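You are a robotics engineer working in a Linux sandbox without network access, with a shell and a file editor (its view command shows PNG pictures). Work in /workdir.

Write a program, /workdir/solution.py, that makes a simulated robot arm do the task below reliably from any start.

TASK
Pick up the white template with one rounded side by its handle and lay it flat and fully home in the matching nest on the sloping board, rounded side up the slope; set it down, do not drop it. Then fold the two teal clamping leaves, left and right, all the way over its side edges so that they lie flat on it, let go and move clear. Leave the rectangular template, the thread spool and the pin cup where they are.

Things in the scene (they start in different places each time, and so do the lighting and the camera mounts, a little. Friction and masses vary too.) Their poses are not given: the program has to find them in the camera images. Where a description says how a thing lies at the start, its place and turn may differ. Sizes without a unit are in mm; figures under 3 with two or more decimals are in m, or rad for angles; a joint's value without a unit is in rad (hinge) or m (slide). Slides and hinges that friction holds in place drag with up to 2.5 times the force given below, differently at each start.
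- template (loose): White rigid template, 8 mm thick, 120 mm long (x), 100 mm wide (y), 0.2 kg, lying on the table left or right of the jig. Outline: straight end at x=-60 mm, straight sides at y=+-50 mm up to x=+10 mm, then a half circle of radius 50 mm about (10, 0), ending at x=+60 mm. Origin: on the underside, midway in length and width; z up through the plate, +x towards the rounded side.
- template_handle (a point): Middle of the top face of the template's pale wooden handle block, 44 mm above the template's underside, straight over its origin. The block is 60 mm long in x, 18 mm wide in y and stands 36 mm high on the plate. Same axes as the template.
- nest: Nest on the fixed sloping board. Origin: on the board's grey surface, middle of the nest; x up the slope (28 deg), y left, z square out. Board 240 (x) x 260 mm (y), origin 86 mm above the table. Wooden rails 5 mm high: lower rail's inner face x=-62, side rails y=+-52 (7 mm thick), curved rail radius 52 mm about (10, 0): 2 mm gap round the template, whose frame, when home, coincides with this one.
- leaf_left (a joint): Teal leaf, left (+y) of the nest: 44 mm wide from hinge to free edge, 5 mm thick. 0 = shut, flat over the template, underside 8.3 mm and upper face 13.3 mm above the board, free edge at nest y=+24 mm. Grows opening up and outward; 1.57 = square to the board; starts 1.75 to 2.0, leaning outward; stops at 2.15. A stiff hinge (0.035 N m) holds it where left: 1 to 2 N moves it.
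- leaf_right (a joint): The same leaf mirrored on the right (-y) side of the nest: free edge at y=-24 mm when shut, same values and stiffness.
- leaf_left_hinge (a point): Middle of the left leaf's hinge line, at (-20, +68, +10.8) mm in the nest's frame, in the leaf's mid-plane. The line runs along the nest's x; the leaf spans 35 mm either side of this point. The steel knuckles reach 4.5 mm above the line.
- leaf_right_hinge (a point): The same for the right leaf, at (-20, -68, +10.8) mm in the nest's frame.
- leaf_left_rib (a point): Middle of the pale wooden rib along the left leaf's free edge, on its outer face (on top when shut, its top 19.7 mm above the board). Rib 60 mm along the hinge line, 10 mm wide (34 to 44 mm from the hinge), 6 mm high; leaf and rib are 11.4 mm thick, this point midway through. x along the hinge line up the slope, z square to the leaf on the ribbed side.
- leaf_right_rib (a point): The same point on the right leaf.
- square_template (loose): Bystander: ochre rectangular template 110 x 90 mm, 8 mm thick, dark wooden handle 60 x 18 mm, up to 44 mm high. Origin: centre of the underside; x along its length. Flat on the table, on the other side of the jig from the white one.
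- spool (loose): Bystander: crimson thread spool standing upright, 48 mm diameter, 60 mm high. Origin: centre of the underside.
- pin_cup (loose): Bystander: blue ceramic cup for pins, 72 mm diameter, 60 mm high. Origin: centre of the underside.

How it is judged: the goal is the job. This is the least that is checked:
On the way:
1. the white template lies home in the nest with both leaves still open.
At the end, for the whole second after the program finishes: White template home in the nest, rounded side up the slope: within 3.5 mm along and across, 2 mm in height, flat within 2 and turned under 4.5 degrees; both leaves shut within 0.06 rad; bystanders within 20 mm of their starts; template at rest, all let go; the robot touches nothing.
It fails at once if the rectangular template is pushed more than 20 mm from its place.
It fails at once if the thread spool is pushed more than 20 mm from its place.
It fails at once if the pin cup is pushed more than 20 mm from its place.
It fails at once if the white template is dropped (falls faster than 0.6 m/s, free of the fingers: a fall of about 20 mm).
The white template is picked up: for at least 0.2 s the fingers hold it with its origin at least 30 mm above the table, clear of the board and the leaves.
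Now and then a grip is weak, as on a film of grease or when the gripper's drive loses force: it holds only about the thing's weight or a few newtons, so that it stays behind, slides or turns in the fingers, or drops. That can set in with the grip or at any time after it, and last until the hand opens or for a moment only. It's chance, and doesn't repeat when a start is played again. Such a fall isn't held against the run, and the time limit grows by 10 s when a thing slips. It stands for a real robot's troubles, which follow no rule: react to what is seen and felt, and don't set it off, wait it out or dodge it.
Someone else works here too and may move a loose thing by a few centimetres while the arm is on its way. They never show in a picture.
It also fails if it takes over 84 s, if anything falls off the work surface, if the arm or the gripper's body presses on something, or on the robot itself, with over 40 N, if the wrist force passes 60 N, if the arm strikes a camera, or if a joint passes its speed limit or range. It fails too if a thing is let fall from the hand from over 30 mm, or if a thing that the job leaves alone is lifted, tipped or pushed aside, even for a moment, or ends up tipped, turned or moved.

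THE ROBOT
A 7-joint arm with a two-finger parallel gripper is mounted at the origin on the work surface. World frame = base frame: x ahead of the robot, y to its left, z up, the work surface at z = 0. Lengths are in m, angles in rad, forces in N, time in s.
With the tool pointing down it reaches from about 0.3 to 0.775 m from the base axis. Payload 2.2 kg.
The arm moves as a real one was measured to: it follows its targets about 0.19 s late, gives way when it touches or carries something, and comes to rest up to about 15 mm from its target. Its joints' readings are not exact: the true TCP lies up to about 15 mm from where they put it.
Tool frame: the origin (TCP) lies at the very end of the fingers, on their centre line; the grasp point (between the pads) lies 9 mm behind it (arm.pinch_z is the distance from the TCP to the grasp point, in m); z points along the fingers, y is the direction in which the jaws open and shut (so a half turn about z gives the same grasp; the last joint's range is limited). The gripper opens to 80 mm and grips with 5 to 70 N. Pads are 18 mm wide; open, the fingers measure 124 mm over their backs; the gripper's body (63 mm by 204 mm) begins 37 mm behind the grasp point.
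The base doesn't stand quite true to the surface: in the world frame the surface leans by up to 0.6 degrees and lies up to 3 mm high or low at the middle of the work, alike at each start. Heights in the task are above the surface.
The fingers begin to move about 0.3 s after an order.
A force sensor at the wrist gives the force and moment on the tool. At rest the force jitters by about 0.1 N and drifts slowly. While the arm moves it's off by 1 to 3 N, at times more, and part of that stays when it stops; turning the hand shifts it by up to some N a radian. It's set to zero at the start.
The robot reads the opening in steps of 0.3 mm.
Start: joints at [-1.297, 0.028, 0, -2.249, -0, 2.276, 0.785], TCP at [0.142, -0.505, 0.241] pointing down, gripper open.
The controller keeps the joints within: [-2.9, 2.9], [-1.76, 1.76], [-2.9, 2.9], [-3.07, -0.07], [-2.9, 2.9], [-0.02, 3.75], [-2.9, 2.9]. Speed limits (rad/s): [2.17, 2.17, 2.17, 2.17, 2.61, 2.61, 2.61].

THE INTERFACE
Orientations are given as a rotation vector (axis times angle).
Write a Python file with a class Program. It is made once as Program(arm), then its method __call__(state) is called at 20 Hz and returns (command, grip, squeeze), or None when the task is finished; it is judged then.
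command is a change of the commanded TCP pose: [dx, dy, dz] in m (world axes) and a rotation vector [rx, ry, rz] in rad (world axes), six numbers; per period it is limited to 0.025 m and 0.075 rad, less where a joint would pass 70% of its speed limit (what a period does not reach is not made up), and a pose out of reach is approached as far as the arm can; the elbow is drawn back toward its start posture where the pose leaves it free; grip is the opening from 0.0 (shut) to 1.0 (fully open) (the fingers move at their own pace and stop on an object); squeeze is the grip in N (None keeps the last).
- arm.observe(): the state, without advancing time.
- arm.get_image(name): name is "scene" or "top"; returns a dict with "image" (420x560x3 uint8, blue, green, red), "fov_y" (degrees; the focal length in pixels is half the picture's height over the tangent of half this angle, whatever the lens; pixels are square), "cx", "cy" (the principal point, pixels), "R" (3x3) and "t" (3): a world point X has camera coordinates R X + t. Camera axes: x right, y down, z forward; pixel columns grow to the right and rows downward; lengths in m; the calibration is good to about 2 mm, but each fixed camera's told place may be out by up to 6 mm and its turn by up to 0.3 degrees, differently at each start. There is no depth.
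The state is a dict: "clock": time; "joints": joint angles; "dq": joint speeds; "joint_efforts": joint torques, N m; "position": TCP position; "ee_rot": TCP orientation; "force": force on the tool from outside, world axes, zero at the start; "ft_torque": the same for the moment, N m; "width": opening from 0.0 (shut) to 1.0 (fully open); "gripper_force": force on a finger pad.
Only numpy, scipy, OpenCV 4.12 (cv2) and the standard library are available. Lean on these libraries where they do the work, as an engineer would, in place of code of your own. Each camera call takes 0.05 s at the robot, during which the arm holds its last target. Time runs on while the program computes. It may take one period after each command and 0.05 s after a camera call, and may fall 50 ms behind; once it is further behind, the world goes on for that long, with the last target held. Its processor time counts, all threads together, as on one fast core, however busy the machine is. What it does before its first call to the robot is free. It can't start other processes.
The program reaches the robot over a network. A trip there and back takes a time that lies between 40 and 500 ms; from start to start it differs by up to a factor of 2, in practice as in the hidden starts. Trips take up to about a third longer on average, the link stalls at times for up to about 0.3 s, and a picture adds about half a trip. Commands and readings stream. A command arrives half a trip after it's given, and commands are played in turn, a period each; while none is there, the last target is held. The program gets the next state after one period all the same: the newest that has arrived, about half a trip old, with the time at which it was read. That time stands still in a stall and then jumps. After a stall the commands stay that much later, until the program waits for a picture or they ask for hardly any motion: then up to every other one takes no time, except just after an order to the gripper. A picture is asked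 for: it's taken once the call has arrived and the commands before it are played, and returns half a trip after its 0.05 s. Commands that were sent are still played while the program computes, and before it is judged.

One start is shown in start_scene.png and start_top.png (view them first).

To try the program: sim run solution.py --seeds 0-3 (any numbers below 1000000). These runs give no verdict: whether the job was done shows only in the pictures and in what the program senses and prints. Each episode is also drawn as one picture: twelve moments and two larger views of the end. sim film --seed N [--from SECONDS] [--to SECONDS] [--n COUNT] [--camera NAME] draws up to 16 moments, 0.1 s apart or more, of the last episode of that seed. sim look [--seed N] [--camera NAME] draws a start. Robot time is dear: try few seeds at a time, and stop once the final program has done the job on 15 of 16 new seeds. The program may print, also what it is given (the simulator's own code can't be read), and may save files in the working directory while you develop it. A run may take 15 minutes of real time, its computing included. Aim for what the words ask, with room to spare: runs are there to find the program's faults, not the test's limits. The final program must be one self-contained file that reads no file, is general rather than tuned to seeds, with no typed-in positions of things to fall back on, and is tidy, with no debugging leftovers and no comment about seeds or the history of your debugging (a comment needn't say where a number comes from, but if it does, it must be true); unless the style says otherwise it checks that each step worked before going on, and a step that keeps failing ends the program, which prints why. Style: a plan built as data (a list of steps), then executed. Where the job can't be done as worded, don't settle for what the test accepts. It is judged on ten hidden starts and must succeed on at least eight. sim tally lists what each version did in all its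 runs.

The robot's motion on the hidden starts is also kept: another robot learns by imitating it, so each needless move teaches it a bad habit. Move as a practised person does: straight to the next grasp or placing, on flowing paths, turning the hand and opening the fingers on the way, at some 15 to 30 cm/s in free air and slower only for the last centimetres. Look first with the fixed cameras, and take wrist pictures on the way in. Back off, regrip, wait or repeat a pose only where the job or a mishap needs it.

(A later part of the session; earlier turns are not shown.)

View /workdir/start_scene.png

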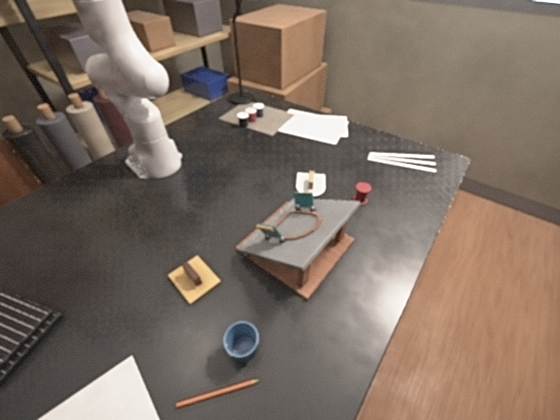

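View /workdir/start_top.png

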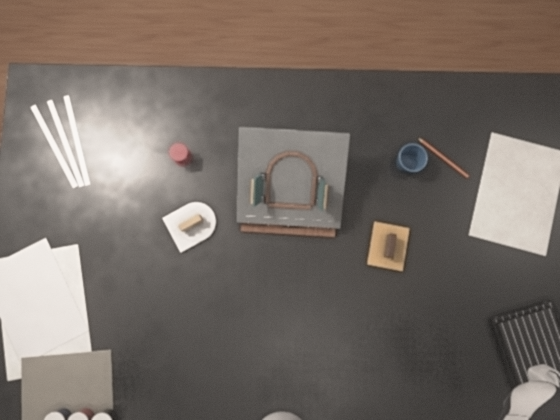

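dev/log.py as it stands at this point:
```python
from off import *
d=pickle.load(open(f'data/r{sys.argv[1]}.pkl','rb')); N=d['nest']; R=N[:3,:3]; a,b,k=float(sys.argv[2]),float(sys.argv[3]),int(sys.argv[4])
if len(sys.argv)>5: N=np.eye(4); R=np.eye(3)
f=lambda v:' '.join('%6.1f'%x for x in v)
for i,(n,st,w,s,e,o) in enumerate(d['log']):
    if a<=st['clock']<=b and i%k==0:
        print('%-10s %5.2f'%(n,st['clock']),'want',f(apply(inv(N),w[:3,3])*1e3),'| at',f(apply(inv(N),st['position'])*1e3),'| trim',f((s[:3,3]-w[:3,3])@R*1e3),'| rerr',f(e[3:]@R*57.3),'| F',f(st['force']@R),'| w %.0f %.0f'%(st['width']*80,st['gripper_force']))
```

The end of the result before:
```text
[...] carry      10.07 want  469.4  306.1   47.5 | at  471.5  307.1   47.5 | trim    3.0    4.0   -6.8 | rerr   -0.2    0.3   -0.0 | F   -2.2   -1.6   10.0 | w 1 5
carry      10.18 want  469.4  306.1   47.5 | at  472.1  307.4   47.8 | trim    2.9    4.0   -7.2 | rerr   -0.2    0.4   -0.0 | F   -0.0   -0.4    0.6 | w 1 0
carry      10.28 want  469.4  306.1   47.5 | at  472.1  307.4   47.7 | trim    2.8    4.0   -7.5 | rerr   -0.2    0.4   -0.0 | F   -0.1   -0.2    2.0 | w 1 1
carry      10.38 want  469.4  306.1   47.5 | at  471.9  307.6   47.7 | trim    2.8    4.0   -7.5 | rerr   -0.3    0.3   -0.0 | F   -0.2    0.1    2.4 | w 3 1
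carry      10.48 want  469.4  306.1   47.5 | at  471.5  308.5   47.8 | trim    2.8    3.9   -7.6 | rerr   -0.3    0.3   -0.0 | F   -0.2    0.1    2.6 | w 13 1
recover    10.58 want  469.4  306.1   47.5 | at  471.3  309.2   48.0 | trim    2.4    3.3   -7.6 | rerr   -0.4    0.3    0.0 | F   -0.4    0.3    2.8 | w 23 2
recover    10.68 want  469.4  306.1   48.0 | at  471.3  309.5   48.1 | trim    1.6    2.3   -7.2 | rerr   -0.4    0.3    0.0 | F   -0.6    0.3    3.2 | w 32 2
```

```bash
cd /workdir && python dev/log.py 7098 52.9 56 2; python dev/log.py 7098 49 51.8 2; python dev/log.py 4862 29 31.8 2
```

```text
fold right 52.93 want  -21.5  -72.7   81.9 | at  -16.8    9.7   76.6 | trim   -8.5   -1.2    6.7 | rerr    0.1    1.5    0.2 | F    0.2   -0.1   -0.5 | w 1 0
fold right 53.04 want  -21.7  -93.0   80.5 | at  -18.6  -15.7   76.2 | trim   -6.6   -1.1    3.1 | rerr    0.2    1.6   -0.1 | F   -0.1    0.5   -0.1 | w 1 0
fold right 53.14 want  -21.9 -109.7   75.3 | at  -19.9  -37.9   75.5 | trim   -2.4   -1.5   -2.7 | rerr    0.2    1.7   -0.3 | F    0.1   -0.2   -0.0 | w 1 0
fold right 53.23 want  -22.0 -121.0   65.7 | at  -20.8  -57.5   75.1 | trim   -1.0   -1.7   -4.0 | rerr    0.3    1.8   -0.4 | F   -0.4   -0.5   -0.9 | w 1 0
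fold right 53.34 want  -22.0 -126.9   53.5 | at  -21.2  -79.7   75.4 | trim   -0.7   -1.8   -4.2 | rerr    0.3    1.8   -0.5 | F   -0.0   -0.2   -0.5 | w 1 0
fold right 53.44 want  -22.0 -129.0   41.0 | at  -21.6  -98.2   74.8 | trim   -0.6   -2.0   -4.3 | rerr    0.3    1.7   -0.6 | F   -0.2   -1.6    0.1 | w 1 0
fold right 53.53 want  -22.0 -128.6   30.5 | at  -21.1 -112.1   71.2 | trim   -0.5   -2.1   -4.5 | rerr    0.3    1.6   -0.5 | F   -0.1   -0.5    0.8 | w 1 0
fold right 53.64 want  -22.0 -125.5   25.5 | at  -20.0 -124.0   62.7 | trim   -0.6   -1.9   -4.7 | rerr    0.5    1.5   -0.3 | F    0.1   -0.9    1.2 | w 1 0
fold right 53.74 want  -22.0 -119.5   26.0 | at  -19.6 -129.5   51.3 | trim   -1.7   -1.2   -2.6 | rerr    0.7    1.5   -0.2 | F    0.4   -0.5    0.3 | w 1 0
fold right 53.84 want  -22.0 -112.4   29.1 | at  -20.0 -130.6   38.5 | trim   -5.0    0.4    4.8 | rerr    0.7    1.4   -0.2 | F    0.1   -0.5   -1.0 | w 1 0
fold right 53.94 want  -22.0 -105.1   32.4 | at  -20.5 -128.7   26.8 | trim   -6.1    0.9    7.2 | rerr    0.8    1.3   -0.1 | F    0.5   -0.4   -1.0 | w 1 0
fold right 54.04 want  -22.0  -97.7   35.2 | at  -21.3 -125.0   19.4 | trim   -6.2    0.9    8.0 | rerr    0.7    1.3   -0.5 | F    0.6   -0.4   -0.8 | w 1 0
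fold right 54.14 want  -22.0  -90.0   36.9 | at  -21.5 -119.6   18.3 | trim   -6.0    0.9    8.4 | rerr    0.6    1.3   -0.7 | F   -0.3   -0.9   -0.3 | w 1 0
fold right 54.24 want  -22.0  -82.5   37.4 | at  -20.8 -113.5   20.2 | trim   -6.1    0.8    8.5 | rerr    0.6    1.4   -0.7 | F   -0.9   -2.3   -1.0 | w 1 1
fold right 54.34 want  -22.0  -75.5   36.8 | at  -19.9 -106.7   23.0 | trim   -6.1    0.7    7.6 | rerr    0.5    1.6   -0.8 | F   -0.6   -1.9   -1.2 | w 1 1
fold right 54.44 want  -22.0  -69.6   35.0 | at  -18.5  -99.4   25.9 | trim   -5.4    0.6    3.9 | rerr    0.5    1.7   -1.0 | F   -0.0   -2.0   -0.6 | w 1 1
fold right 54.54 want  -22.0  -65.0   32.4 | at  -17.4  -92.1   28.4 | trim   -3.9    0.5   -1.3 | rerr    0.5    1.8   -0.9 | F   -0.0   -1.9   -0.2 | w 1 1
fold right 54.64 want  -22.0  -61.5   29.4 | at  -16.8  -85.3   29.7 | trim   -2.4    0.4   -4.4 | rerr    0.6    1.9   -0.9 | F    0.9   -2.0    0.0 | w 1 1
fold right 54.73 want  -22.0  -59.0   26.5 | at  -16.8  -80.0   29.6 | trim   -2.4    0.5   -5.1 | rerr    0.7    1.9   -0.7 | F    0.5   -2.7   -1.5 | w 1 1
fold right 54.83 want  -22.0  -57.5   23.9 | at  -17.2  -76.1   29.0 | trim   -2.8    0.5   -5.3 | rerr    0.7    1.8   -0.7 | F    2.1   -4.9   -0.7 | w 1 2
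fold right 54.93 want  -22.0  -56.6   21.7 | at  -17.0  -74.6   27.7 | trim   -3.4    0.4   -5.4 | rerr    0.9    1.8   -0.5 | F    0.6   -4.5    2.3 | w 1 2
fold right 55.04 want  -22.0  -55.9   19.6 | at  -16.9  -71.9   25.3 | trim   -4.0    0.3   -5.4 | rerr    1.0    1.9   -0.5 | F    1.3   -4.4    3.1 | w 1 2
fold right 55.14 want  -22.0  -55.3   17.5 | at  -16.9  -69.8   22.6 | trim   -4.7    0.2   -5.4 | rerr    1.0    2.0   -0.4 | F    1.7   -4.2    2.4 | w 1 2
fold right 55.24 want  -22.0  -54.7   15.4 | at  -17.0  -68.3   19.8 | trim   -5.4    0.1   -5.4 | rerr    1.0    2.1   -0.3 | F    1.6   -4.4    2.7 | w 1 2
fold right 55.34 want  -22.0  -54.3   13.2 | at  -17.0  -67.4   17.5 | trim   -6.1    0.1   -5.5 | rerr    1.1    2.2   -0.3 | F    1.7   -4.7    2.7 | w 1 2
withdraw   55.44 want  -17.1  -66.8   15.8 | at  -17.1  -66.8   15.8 | trim   -5.9   -0.0   -5.4 | rerr    0.0    0.0    0.0 | F    0.1   -5.9   13.8 | w 1 7
withdraw   55.54 want  -17.1  -67.3   16.4 | at  -17.1  -66.8   15.8 | trim   -5.3   -0.3   -4.2 | rerr    0.0    0.0    0.0 | F   -0.8   -5.8   12.9 | w 1 7
withdraw   55.64 want  -17.1  -69.0   18.5 | at  -17.1  -66.8   15.8 | trim   -5.0   -0.5    0.3 | rerr    0.0    0.0    0.0 | F   -0.9   -6.0   13.1 | w 1 7
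withdraw   55.74 want  -17.1  -72.0   23.6 | at  -16.8  -67.2   15.9 | trim   -6.1   -0.4    3.9 | rerr    0.0    0.5   -0.2 | F   -3.2   -0.3   10.0 | w 1 5
withdraw   55.84 want  -18.0  -76.6   32.7 | at  -17.0  -67.0   15.8 | trim   -9.5   -0.4    7.0 | rerr    0.1    0.9   -0.2 | F   -1.5   -0.5    8.7 | w 1 5
withdraw   55.93 want  -21.0  -84.8   45.3 | at  -16.9  -67.1   15.9 | trim  -10.6   -0.4    7.9 | rerr    0.1    0.9   -0.2 | F   -2.1    0.6    7.6 | w 1 4
fold left  49.03 want  -17.7   87.2   81.1 | at    3.4   13.8   74.8 | trim   -4.2    1.6    0.6 | rerr   -0.0    0.6   -0.4 | F    1.0   -0.4    0.8 | w 42 0
fold left  49.14 want  -20.6  104.5   76.8 | at    1.8   32.2   79.4 | trim   -4.1    1.9   -0.7 | rerr   -0.2    1.4   -0.1 | F    1.5   -0.8    1.2 | w 42 0
fold left  49.24 want  -21.8  116.8   68.0 | at   -2.9   53.2   80.2 | trim   -4.0    2.1   -1.2 | rerr   -0.2    1.4   -0.1 | F    1.7   -0.7    0.7 | w 34 0
fold left  49.33 want  -22.0  123.6   56.1 | at   -9.4   73.2   79.9 | trim   -3.9    2.2   -1.5 | rerr   -0.1    1.1   -0.1 | F    0.8    0.2   -0.7 | w 26 0
fold left  49.44 want  -22.0  126.4   43.6 | at  -16.6   94.8   77.8 | trim   -3.7    2.3   -1.7 | rerr   -0.1    1.2    0.2 | F    0.7    0.0   -0.4 | w 15 0
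fold left  49.53 want  -22.0  126.5   32.5 | at  -21.2  109.0   73.6 | trim   -3.4    2.3   -2.0 | rerr   -0.2    1.3    0.2 | F    0.3    0.5    0.3 | w 6 0
fold left  49.64 want  -22.0  124.0   26.1 | at  -23.4  119.7   65.0 | trim   -3.0    2.0   -2.3 | rerr   -0.3    1.4    0.0 | F    0.1    0.2    0.2 | w 1 0
fold left  49.74 want  -22.0  118.6   25.7 | at  -23.5  124.0   54.3 | trim   -4.1    0.7   -0.3 | rerr   -0.3    1.5   -0.0 | F    0.5    0.1   -0.2 | w 1 0
fold left  49.84 want  -22.0  111.5   28.4 | at  -23.2  125.9   42.2 | trim   -7.1   -1.7    6.5 | rerr   -0.3    1.4   -0.0 | F    0.9   -0.3    0.5 | w 1 0
fold left  49.94 want  -22.0  104.3   31.7 | at  -23.3  126.5   30.8 | trim   -7.4   -2.2    8.1 | rerr   -0.3    1.4   -0.2 | F    1.6   -0.1   -0.8 | w 1 0
fold left  50.04 want  -22.0   96.9   34.7 | at  -23.5  123.5   22.7 | trim   -7.1   -2.3    8.4 | rerr   -0.2    1.5   -0.1 | F    1.2    0.3   -1.8 | w 1 0
fold left  50.14 want  -22.0   89.3   36.7 | at  -22.7  116.8   20.2 | trim   -7.0   -2.3    8.4 | rerr   -0.2    1.7    0.1 | F    0.3    0.0   -0.9 | w 1 0
fold left  50.24 want  -22.0   81.6   37.4 | at  -21.7  110.1   21.4 | trim   -7.1   -2.2    8.1 | rerr   -0.2    1.8    0.3 | F   -1.3    2.3    0.6 | w 1 1
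fold left  50.34 want  -22.0   74.5   37.0 | at  -21.1  105.1   24.7 | trim   -7.2   -2.2    7.9 | rerr   -0.3    1.9    0.2 | F    0.3    1.3   -0.3 | w 1 1
fold left  50.44 want  -22.0   68.4   35.5 | at  -20.2   98.5   27.6 | trim   -7.3   -2.1    7.0 | rerr   -0.3    2.0    0.3 | F    0.0    1.0   -0.8 | w 1 1
fold left  50.54 want  -22.0   63.5   33.0 | at  -19.7   91.2   29.8 | trim   -7.2   -1.7    4.2 | rerr   -0.4    2.0    0.3 | F    0.4    1.5   -0.7 | w 1 1
fold left  50.64 want  -22.0   59.8   30.1 | at  -19.5   83.9   30.9 | trim   -6.3   -1.1    0.5 | rerr   -0.4    2.1    0.3 | F    0.2    1.5   -0.8 | w 1 1
fold left  50.73 want  -22.0   57.1   27.1 | at  -19.5   77.7   30.8 | trim   -4.9   -0.6   -1.3 | rerr   -0.5    2.2    0.3 | F    1.2    1.5    0.2 | w 1 1
fold left  50.84 want  -22.0   55.4   24.4 | at  -19.5   71.5   29.8 | trim   -3.3   -0.1   -2.9 | rerr   -0.5    2.2    0.2 | F    0.8    2.2   -1.6 | w 1 1
fold left  50.94 want  -22.0   54.4   22.1 | at  -19.6   69.1   28.6 | trim   -2.6    0.2   -3.7 | rerr   -0.6    2.3    0.2 | F    1.2    3.2    1.1 | w 1 2
fold left  51.03 want  -22.0   53.7   20.0 | at  -19.6   67.7   27.6 | trim   -2.7    0.2   -3.9 | rerr   -0.7    2.3    0.1 | F    1.3    3.3    1.4 | w 1 2
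fold left  51.12 want  -22.0   53.1   17.9 | at  -19.4   66.2   26.2 | trim   -3.0    0.2   -4.0 | rerr   -0.7    2.3    0.0 | F    0.7    2.8    2.8 | w 1 2
fold left  51.24 want  -22.0   52.5   15.8 | at  -19.4   63.8   23.4 | trim   -3.3    0.2   -4.0 | rerr   -0.7    2.1    0.1 | F   -0.1    2.5    3.0 | w 1 2
fold left  51.33 want  -22.0   52.0   13.7 | at  -19.4   62.4   21.0 | trim   -3.7    0.2   -4.0 | rerr   -0.6    2.0    0.1 | F    0.4    2.2    3.0 | w 1 2
fold left  51.43 want  -22.0   51.9   11.5 | at  -19.3   61.3   18.5 | trim   -4.1    0.2   -4.1 | rerr   -0.6    1.9    0.1 | F    0.6    2.4    3.0 | w 1 2
fold left  51.54 want  -22.0   51.8    9.3 | at  -19.4   60.7   16.0 | trim   -4.4    0.2   -4.1 | rerr   -0.6    1.9    0.1 | F    0.5    2.5    4.0 | w 1 2
fold right 51.64 want  -19.3   60.9   15.8 | at  -19.3   60.6   15.5 | trim   -3.9    0.2   -3.5 | rerr    0.0    0.0    0.0 | F   -2.4    2.2   13.7 | w 1 7
fold right 51.73 want  -19.3   62.4   17.7 | at  -19.3   60.6   15.5 | trim   -3.4    0.1    0.0 | rerr    0.0    0.0    0.0 | F   -2.5    2.5   13.8 | w 1 7
fold right 29.00 want  -22.0 -118.6   58.2 | at  -23.6  -77.1   78.5 | trim    1.8   -1.2   -6.3 | rerr   -0.1    0.5   -0.4 | F    0.4    0.2    0.1 | w 1 0
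fold right 29.10 want  -22.0 -121.9   45.6 | at  -24.0  -95.5   77.7 | trim    2.0   -1.3   -6.5 | rerr   -0.2    0.4   -0.4 | F   -0.2   -0.1    0.2 | w 1 0
fold right 29.21 want  -22.0 -122.4   33.9 | at  -24.4 -110.7   73.4 | trim    2.1   -1.3   -6.6 | rerr   -0.1    0.2   -0.2 | F    0.5   -0.1    1.2 | w 1 0
fold right 29.31 want  -22.0 -120.4   26.6 | at  -23.9 -119.9   65.0 | trim    2.2   -1.3   -6.6 | rerr    0.0    0.1   -0.0 | F    0.4   -0.2    0.5 | w 1 0
fold right 29.41 want  -22.0 -115.4   25.3 | at  -23.8 -124.5   53.5 | trim    2.1   -0.9   -6.3 | rerr    0.1    0.1    0.0 | F    0.3   -0.4    0.2 | w 1 0
fold right 29.51 want  -22.0 -108.5   27.9 | at  -24.3 -124.9   40.8 | trim    0.0   -0.0   -0.8 | rerr    0.2    0.0   -0.1 | F    0.4   -0.4    0.2 | w 1 0
fold right 29.61 want  -22.0 -101.2   31.2 | at  -24.9 -122.5   30.0 | trim   -2.6    0.6    4.4 | rerr    0.2   -0.1   -0.2 | F    0.1   -0.5   -0.8 | w 1 0
fold right 29.71 want  -22.0  -93.9   34.2 | at  -25.4 -118.2   24.0 | trim   -2.7    0.7    6.0 | rerr    0.1   -0.2   -0.4 | F    0.2   -0.1   -0.9 | w 1 0
fold right 29.81 want  -22.0  -86.3   36.4 | at  -24.9 -112.1   23.9 | trim   -2.5    0.6    6.7 | rerr    0.0   -0.2   -0.5 | F    0.6    0.2   -0.0 | w 1 0
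fold right 29.91 want  -22.0  -78.6   37.4 | at  -24.3 -107.1   26.7 | trim   -2.5    0.6    6.8 | rerr    0.0   -0.0   -0.6 | F   -0.7   -2.2   -0.4 | w 1 1
fold right 30.00 want  -22.0  -71.4   37.1 | at  -23.2 -101.9   29.7 | trim   -2.1    0.5    6.1 | rerr    0.0    0.1   -0.8 | F   -1.0   -2.1    0.0 | w 1 1
fold right 30.10 want  -22.0  -65.1   35.8 | at  -22.3  -94.7   32.5 | trim   -0.6    0.6    2.9 | rerr    0.0    0.0   -1.0 | F   -1.2   -2.3   -0.3 | w 1 1
fold right 30.20 want  -22.0  -60.0   33.4 | at  -21.4  -86.6   34.4 | trim    1.8    0.8   -2.4 | rerr    0.0    0.0   -1.0 | F   -0.9   -2.3   -0.3 | w 1 1
fold right 30.29 want  -22.0  -56.1   30.6 | at  -21.2  -79.3   34.9 | trim    3.1    0.9   -4.9 | rerr    0.1    0.0   -0.9 | F    1.1   -2.5   -1.0 | w 1 1
fold right 30.40 want  -22.0  -53.3   27.6 | at  -21.3  -72.7   34.8 | trim    3.2    1.0   -5.8 | rerr    0.1    0.1   -0.9 | F    0.9   -2.7   -2.4 | w 1 2
fold right 30.51 want  -22.0  -51.4   24.8 | at  -21.1  -68.1   33.1 | trim    3.0    1.0   -6.4 | rerr    0.2    0.0   -0.9 | F   -0.6   -2.1    0.9 | w 1 1
fold right 30.61 want  -22.0  -50.3   22.5 | at  -21.0  -63.7   30.9 | trim    2.8    0.9   -6.5 | rerr    0.2   -0.0   -0.8 | F   -0.1   -1.7    0.9 | w 1 1
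fold right 30.71 want  -22.0  -49.6   20.3 | at  -20.9  -60.7   28.4 | trim    2.6    0.8   -6.6 | rerr    0.3   -0.1   -0.7 | F    0.6   -2.3    1.9 | w 1 2
fold right 30.81 want  -22.0  -48.9   18.2 | at  -20.9  -58.8   26.1 | trim    2.5    0.8   -6.6 | rerr    0.3   -0.1   -0.7 | F    0.0   -2.1    2.3 | w 1 1
fold right 30.91 want  -22.0  -48.3   16.1 | at  -20.9  -57.3   24.0 | trim    2.3    0.7   -6.6 | rerr    0.3   -0.0   -0.6 | F    0.7   -2.1    2.4 | w 1 1
fold right 31.00 want  -22.0  -47.8   14.0 | at  -20.8  -56.2   22.2 | trim    2.1    0.6   -6.6 | rerr    0.3    0.0   -0.5 | F    0.6   -2.0    2.5 | w 1 1
fold right 31.11 want  -22.0  -47.6   11.8 | at  -20.8  -55.2   20.1 | trim    1.9    0.6   -6.6 | rerr    0.3    0.0   -0.5 | F    0.5   -1.5    2.8 | w 1 1
fold right 31.20 want  -22.0  -47.6    9.6 | at  -20.8  -54.5   18.3 | trim    1.8    0.5   -6.6 | rerr    0.3    0.1   -0.5 | F    0.4   -1.8    2.7 | w 1 1
fold right 31.31 want  -22.0  -47.6    7.4 | at  -20.8  -53.9   16.2 | trim    1.6    0.4   -6.6 | rerr    0.3    0.1   -0.5 | F    0.5   -2.0    2.6 | w 1 1
fold right 31.40 want  -22.0  -47.6    5.2 | at  -20.8  -53.5   14.4 | trim    1.4    0.3   -6.7 | rerr    0.3    0.1   -0.5 | F    0.5   -1.6    3.0 | w 1 1
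withdraw   31.50 want  -20.8  -53.1   12.6 | at  -20.8  -53.1   12.6 | trim    1.4    0.2   -6.6 | rerr    0.0    0.0    0.0 | F   -0.2   -2.3    8.7 | w 1 5
withdraw   31.61 want  -20.8  -53.6   13.2 | at  -20.8  -53.1   12.5 | trim    1.1    0.1   -5.5 | rerr    0.0    0.0    0.0 | F   -1.0   -2.6   10.8 | w 1 5
withdraw   31.71 want  -20.8  -55.3   15.4 | at  -20.7  -53.2   12.5 | trim   -0.6   -0.3   -0.8 | rerr    0.0    0.0    0.0 | F   -1.3   -1.3   10.3 | w 1 5
```

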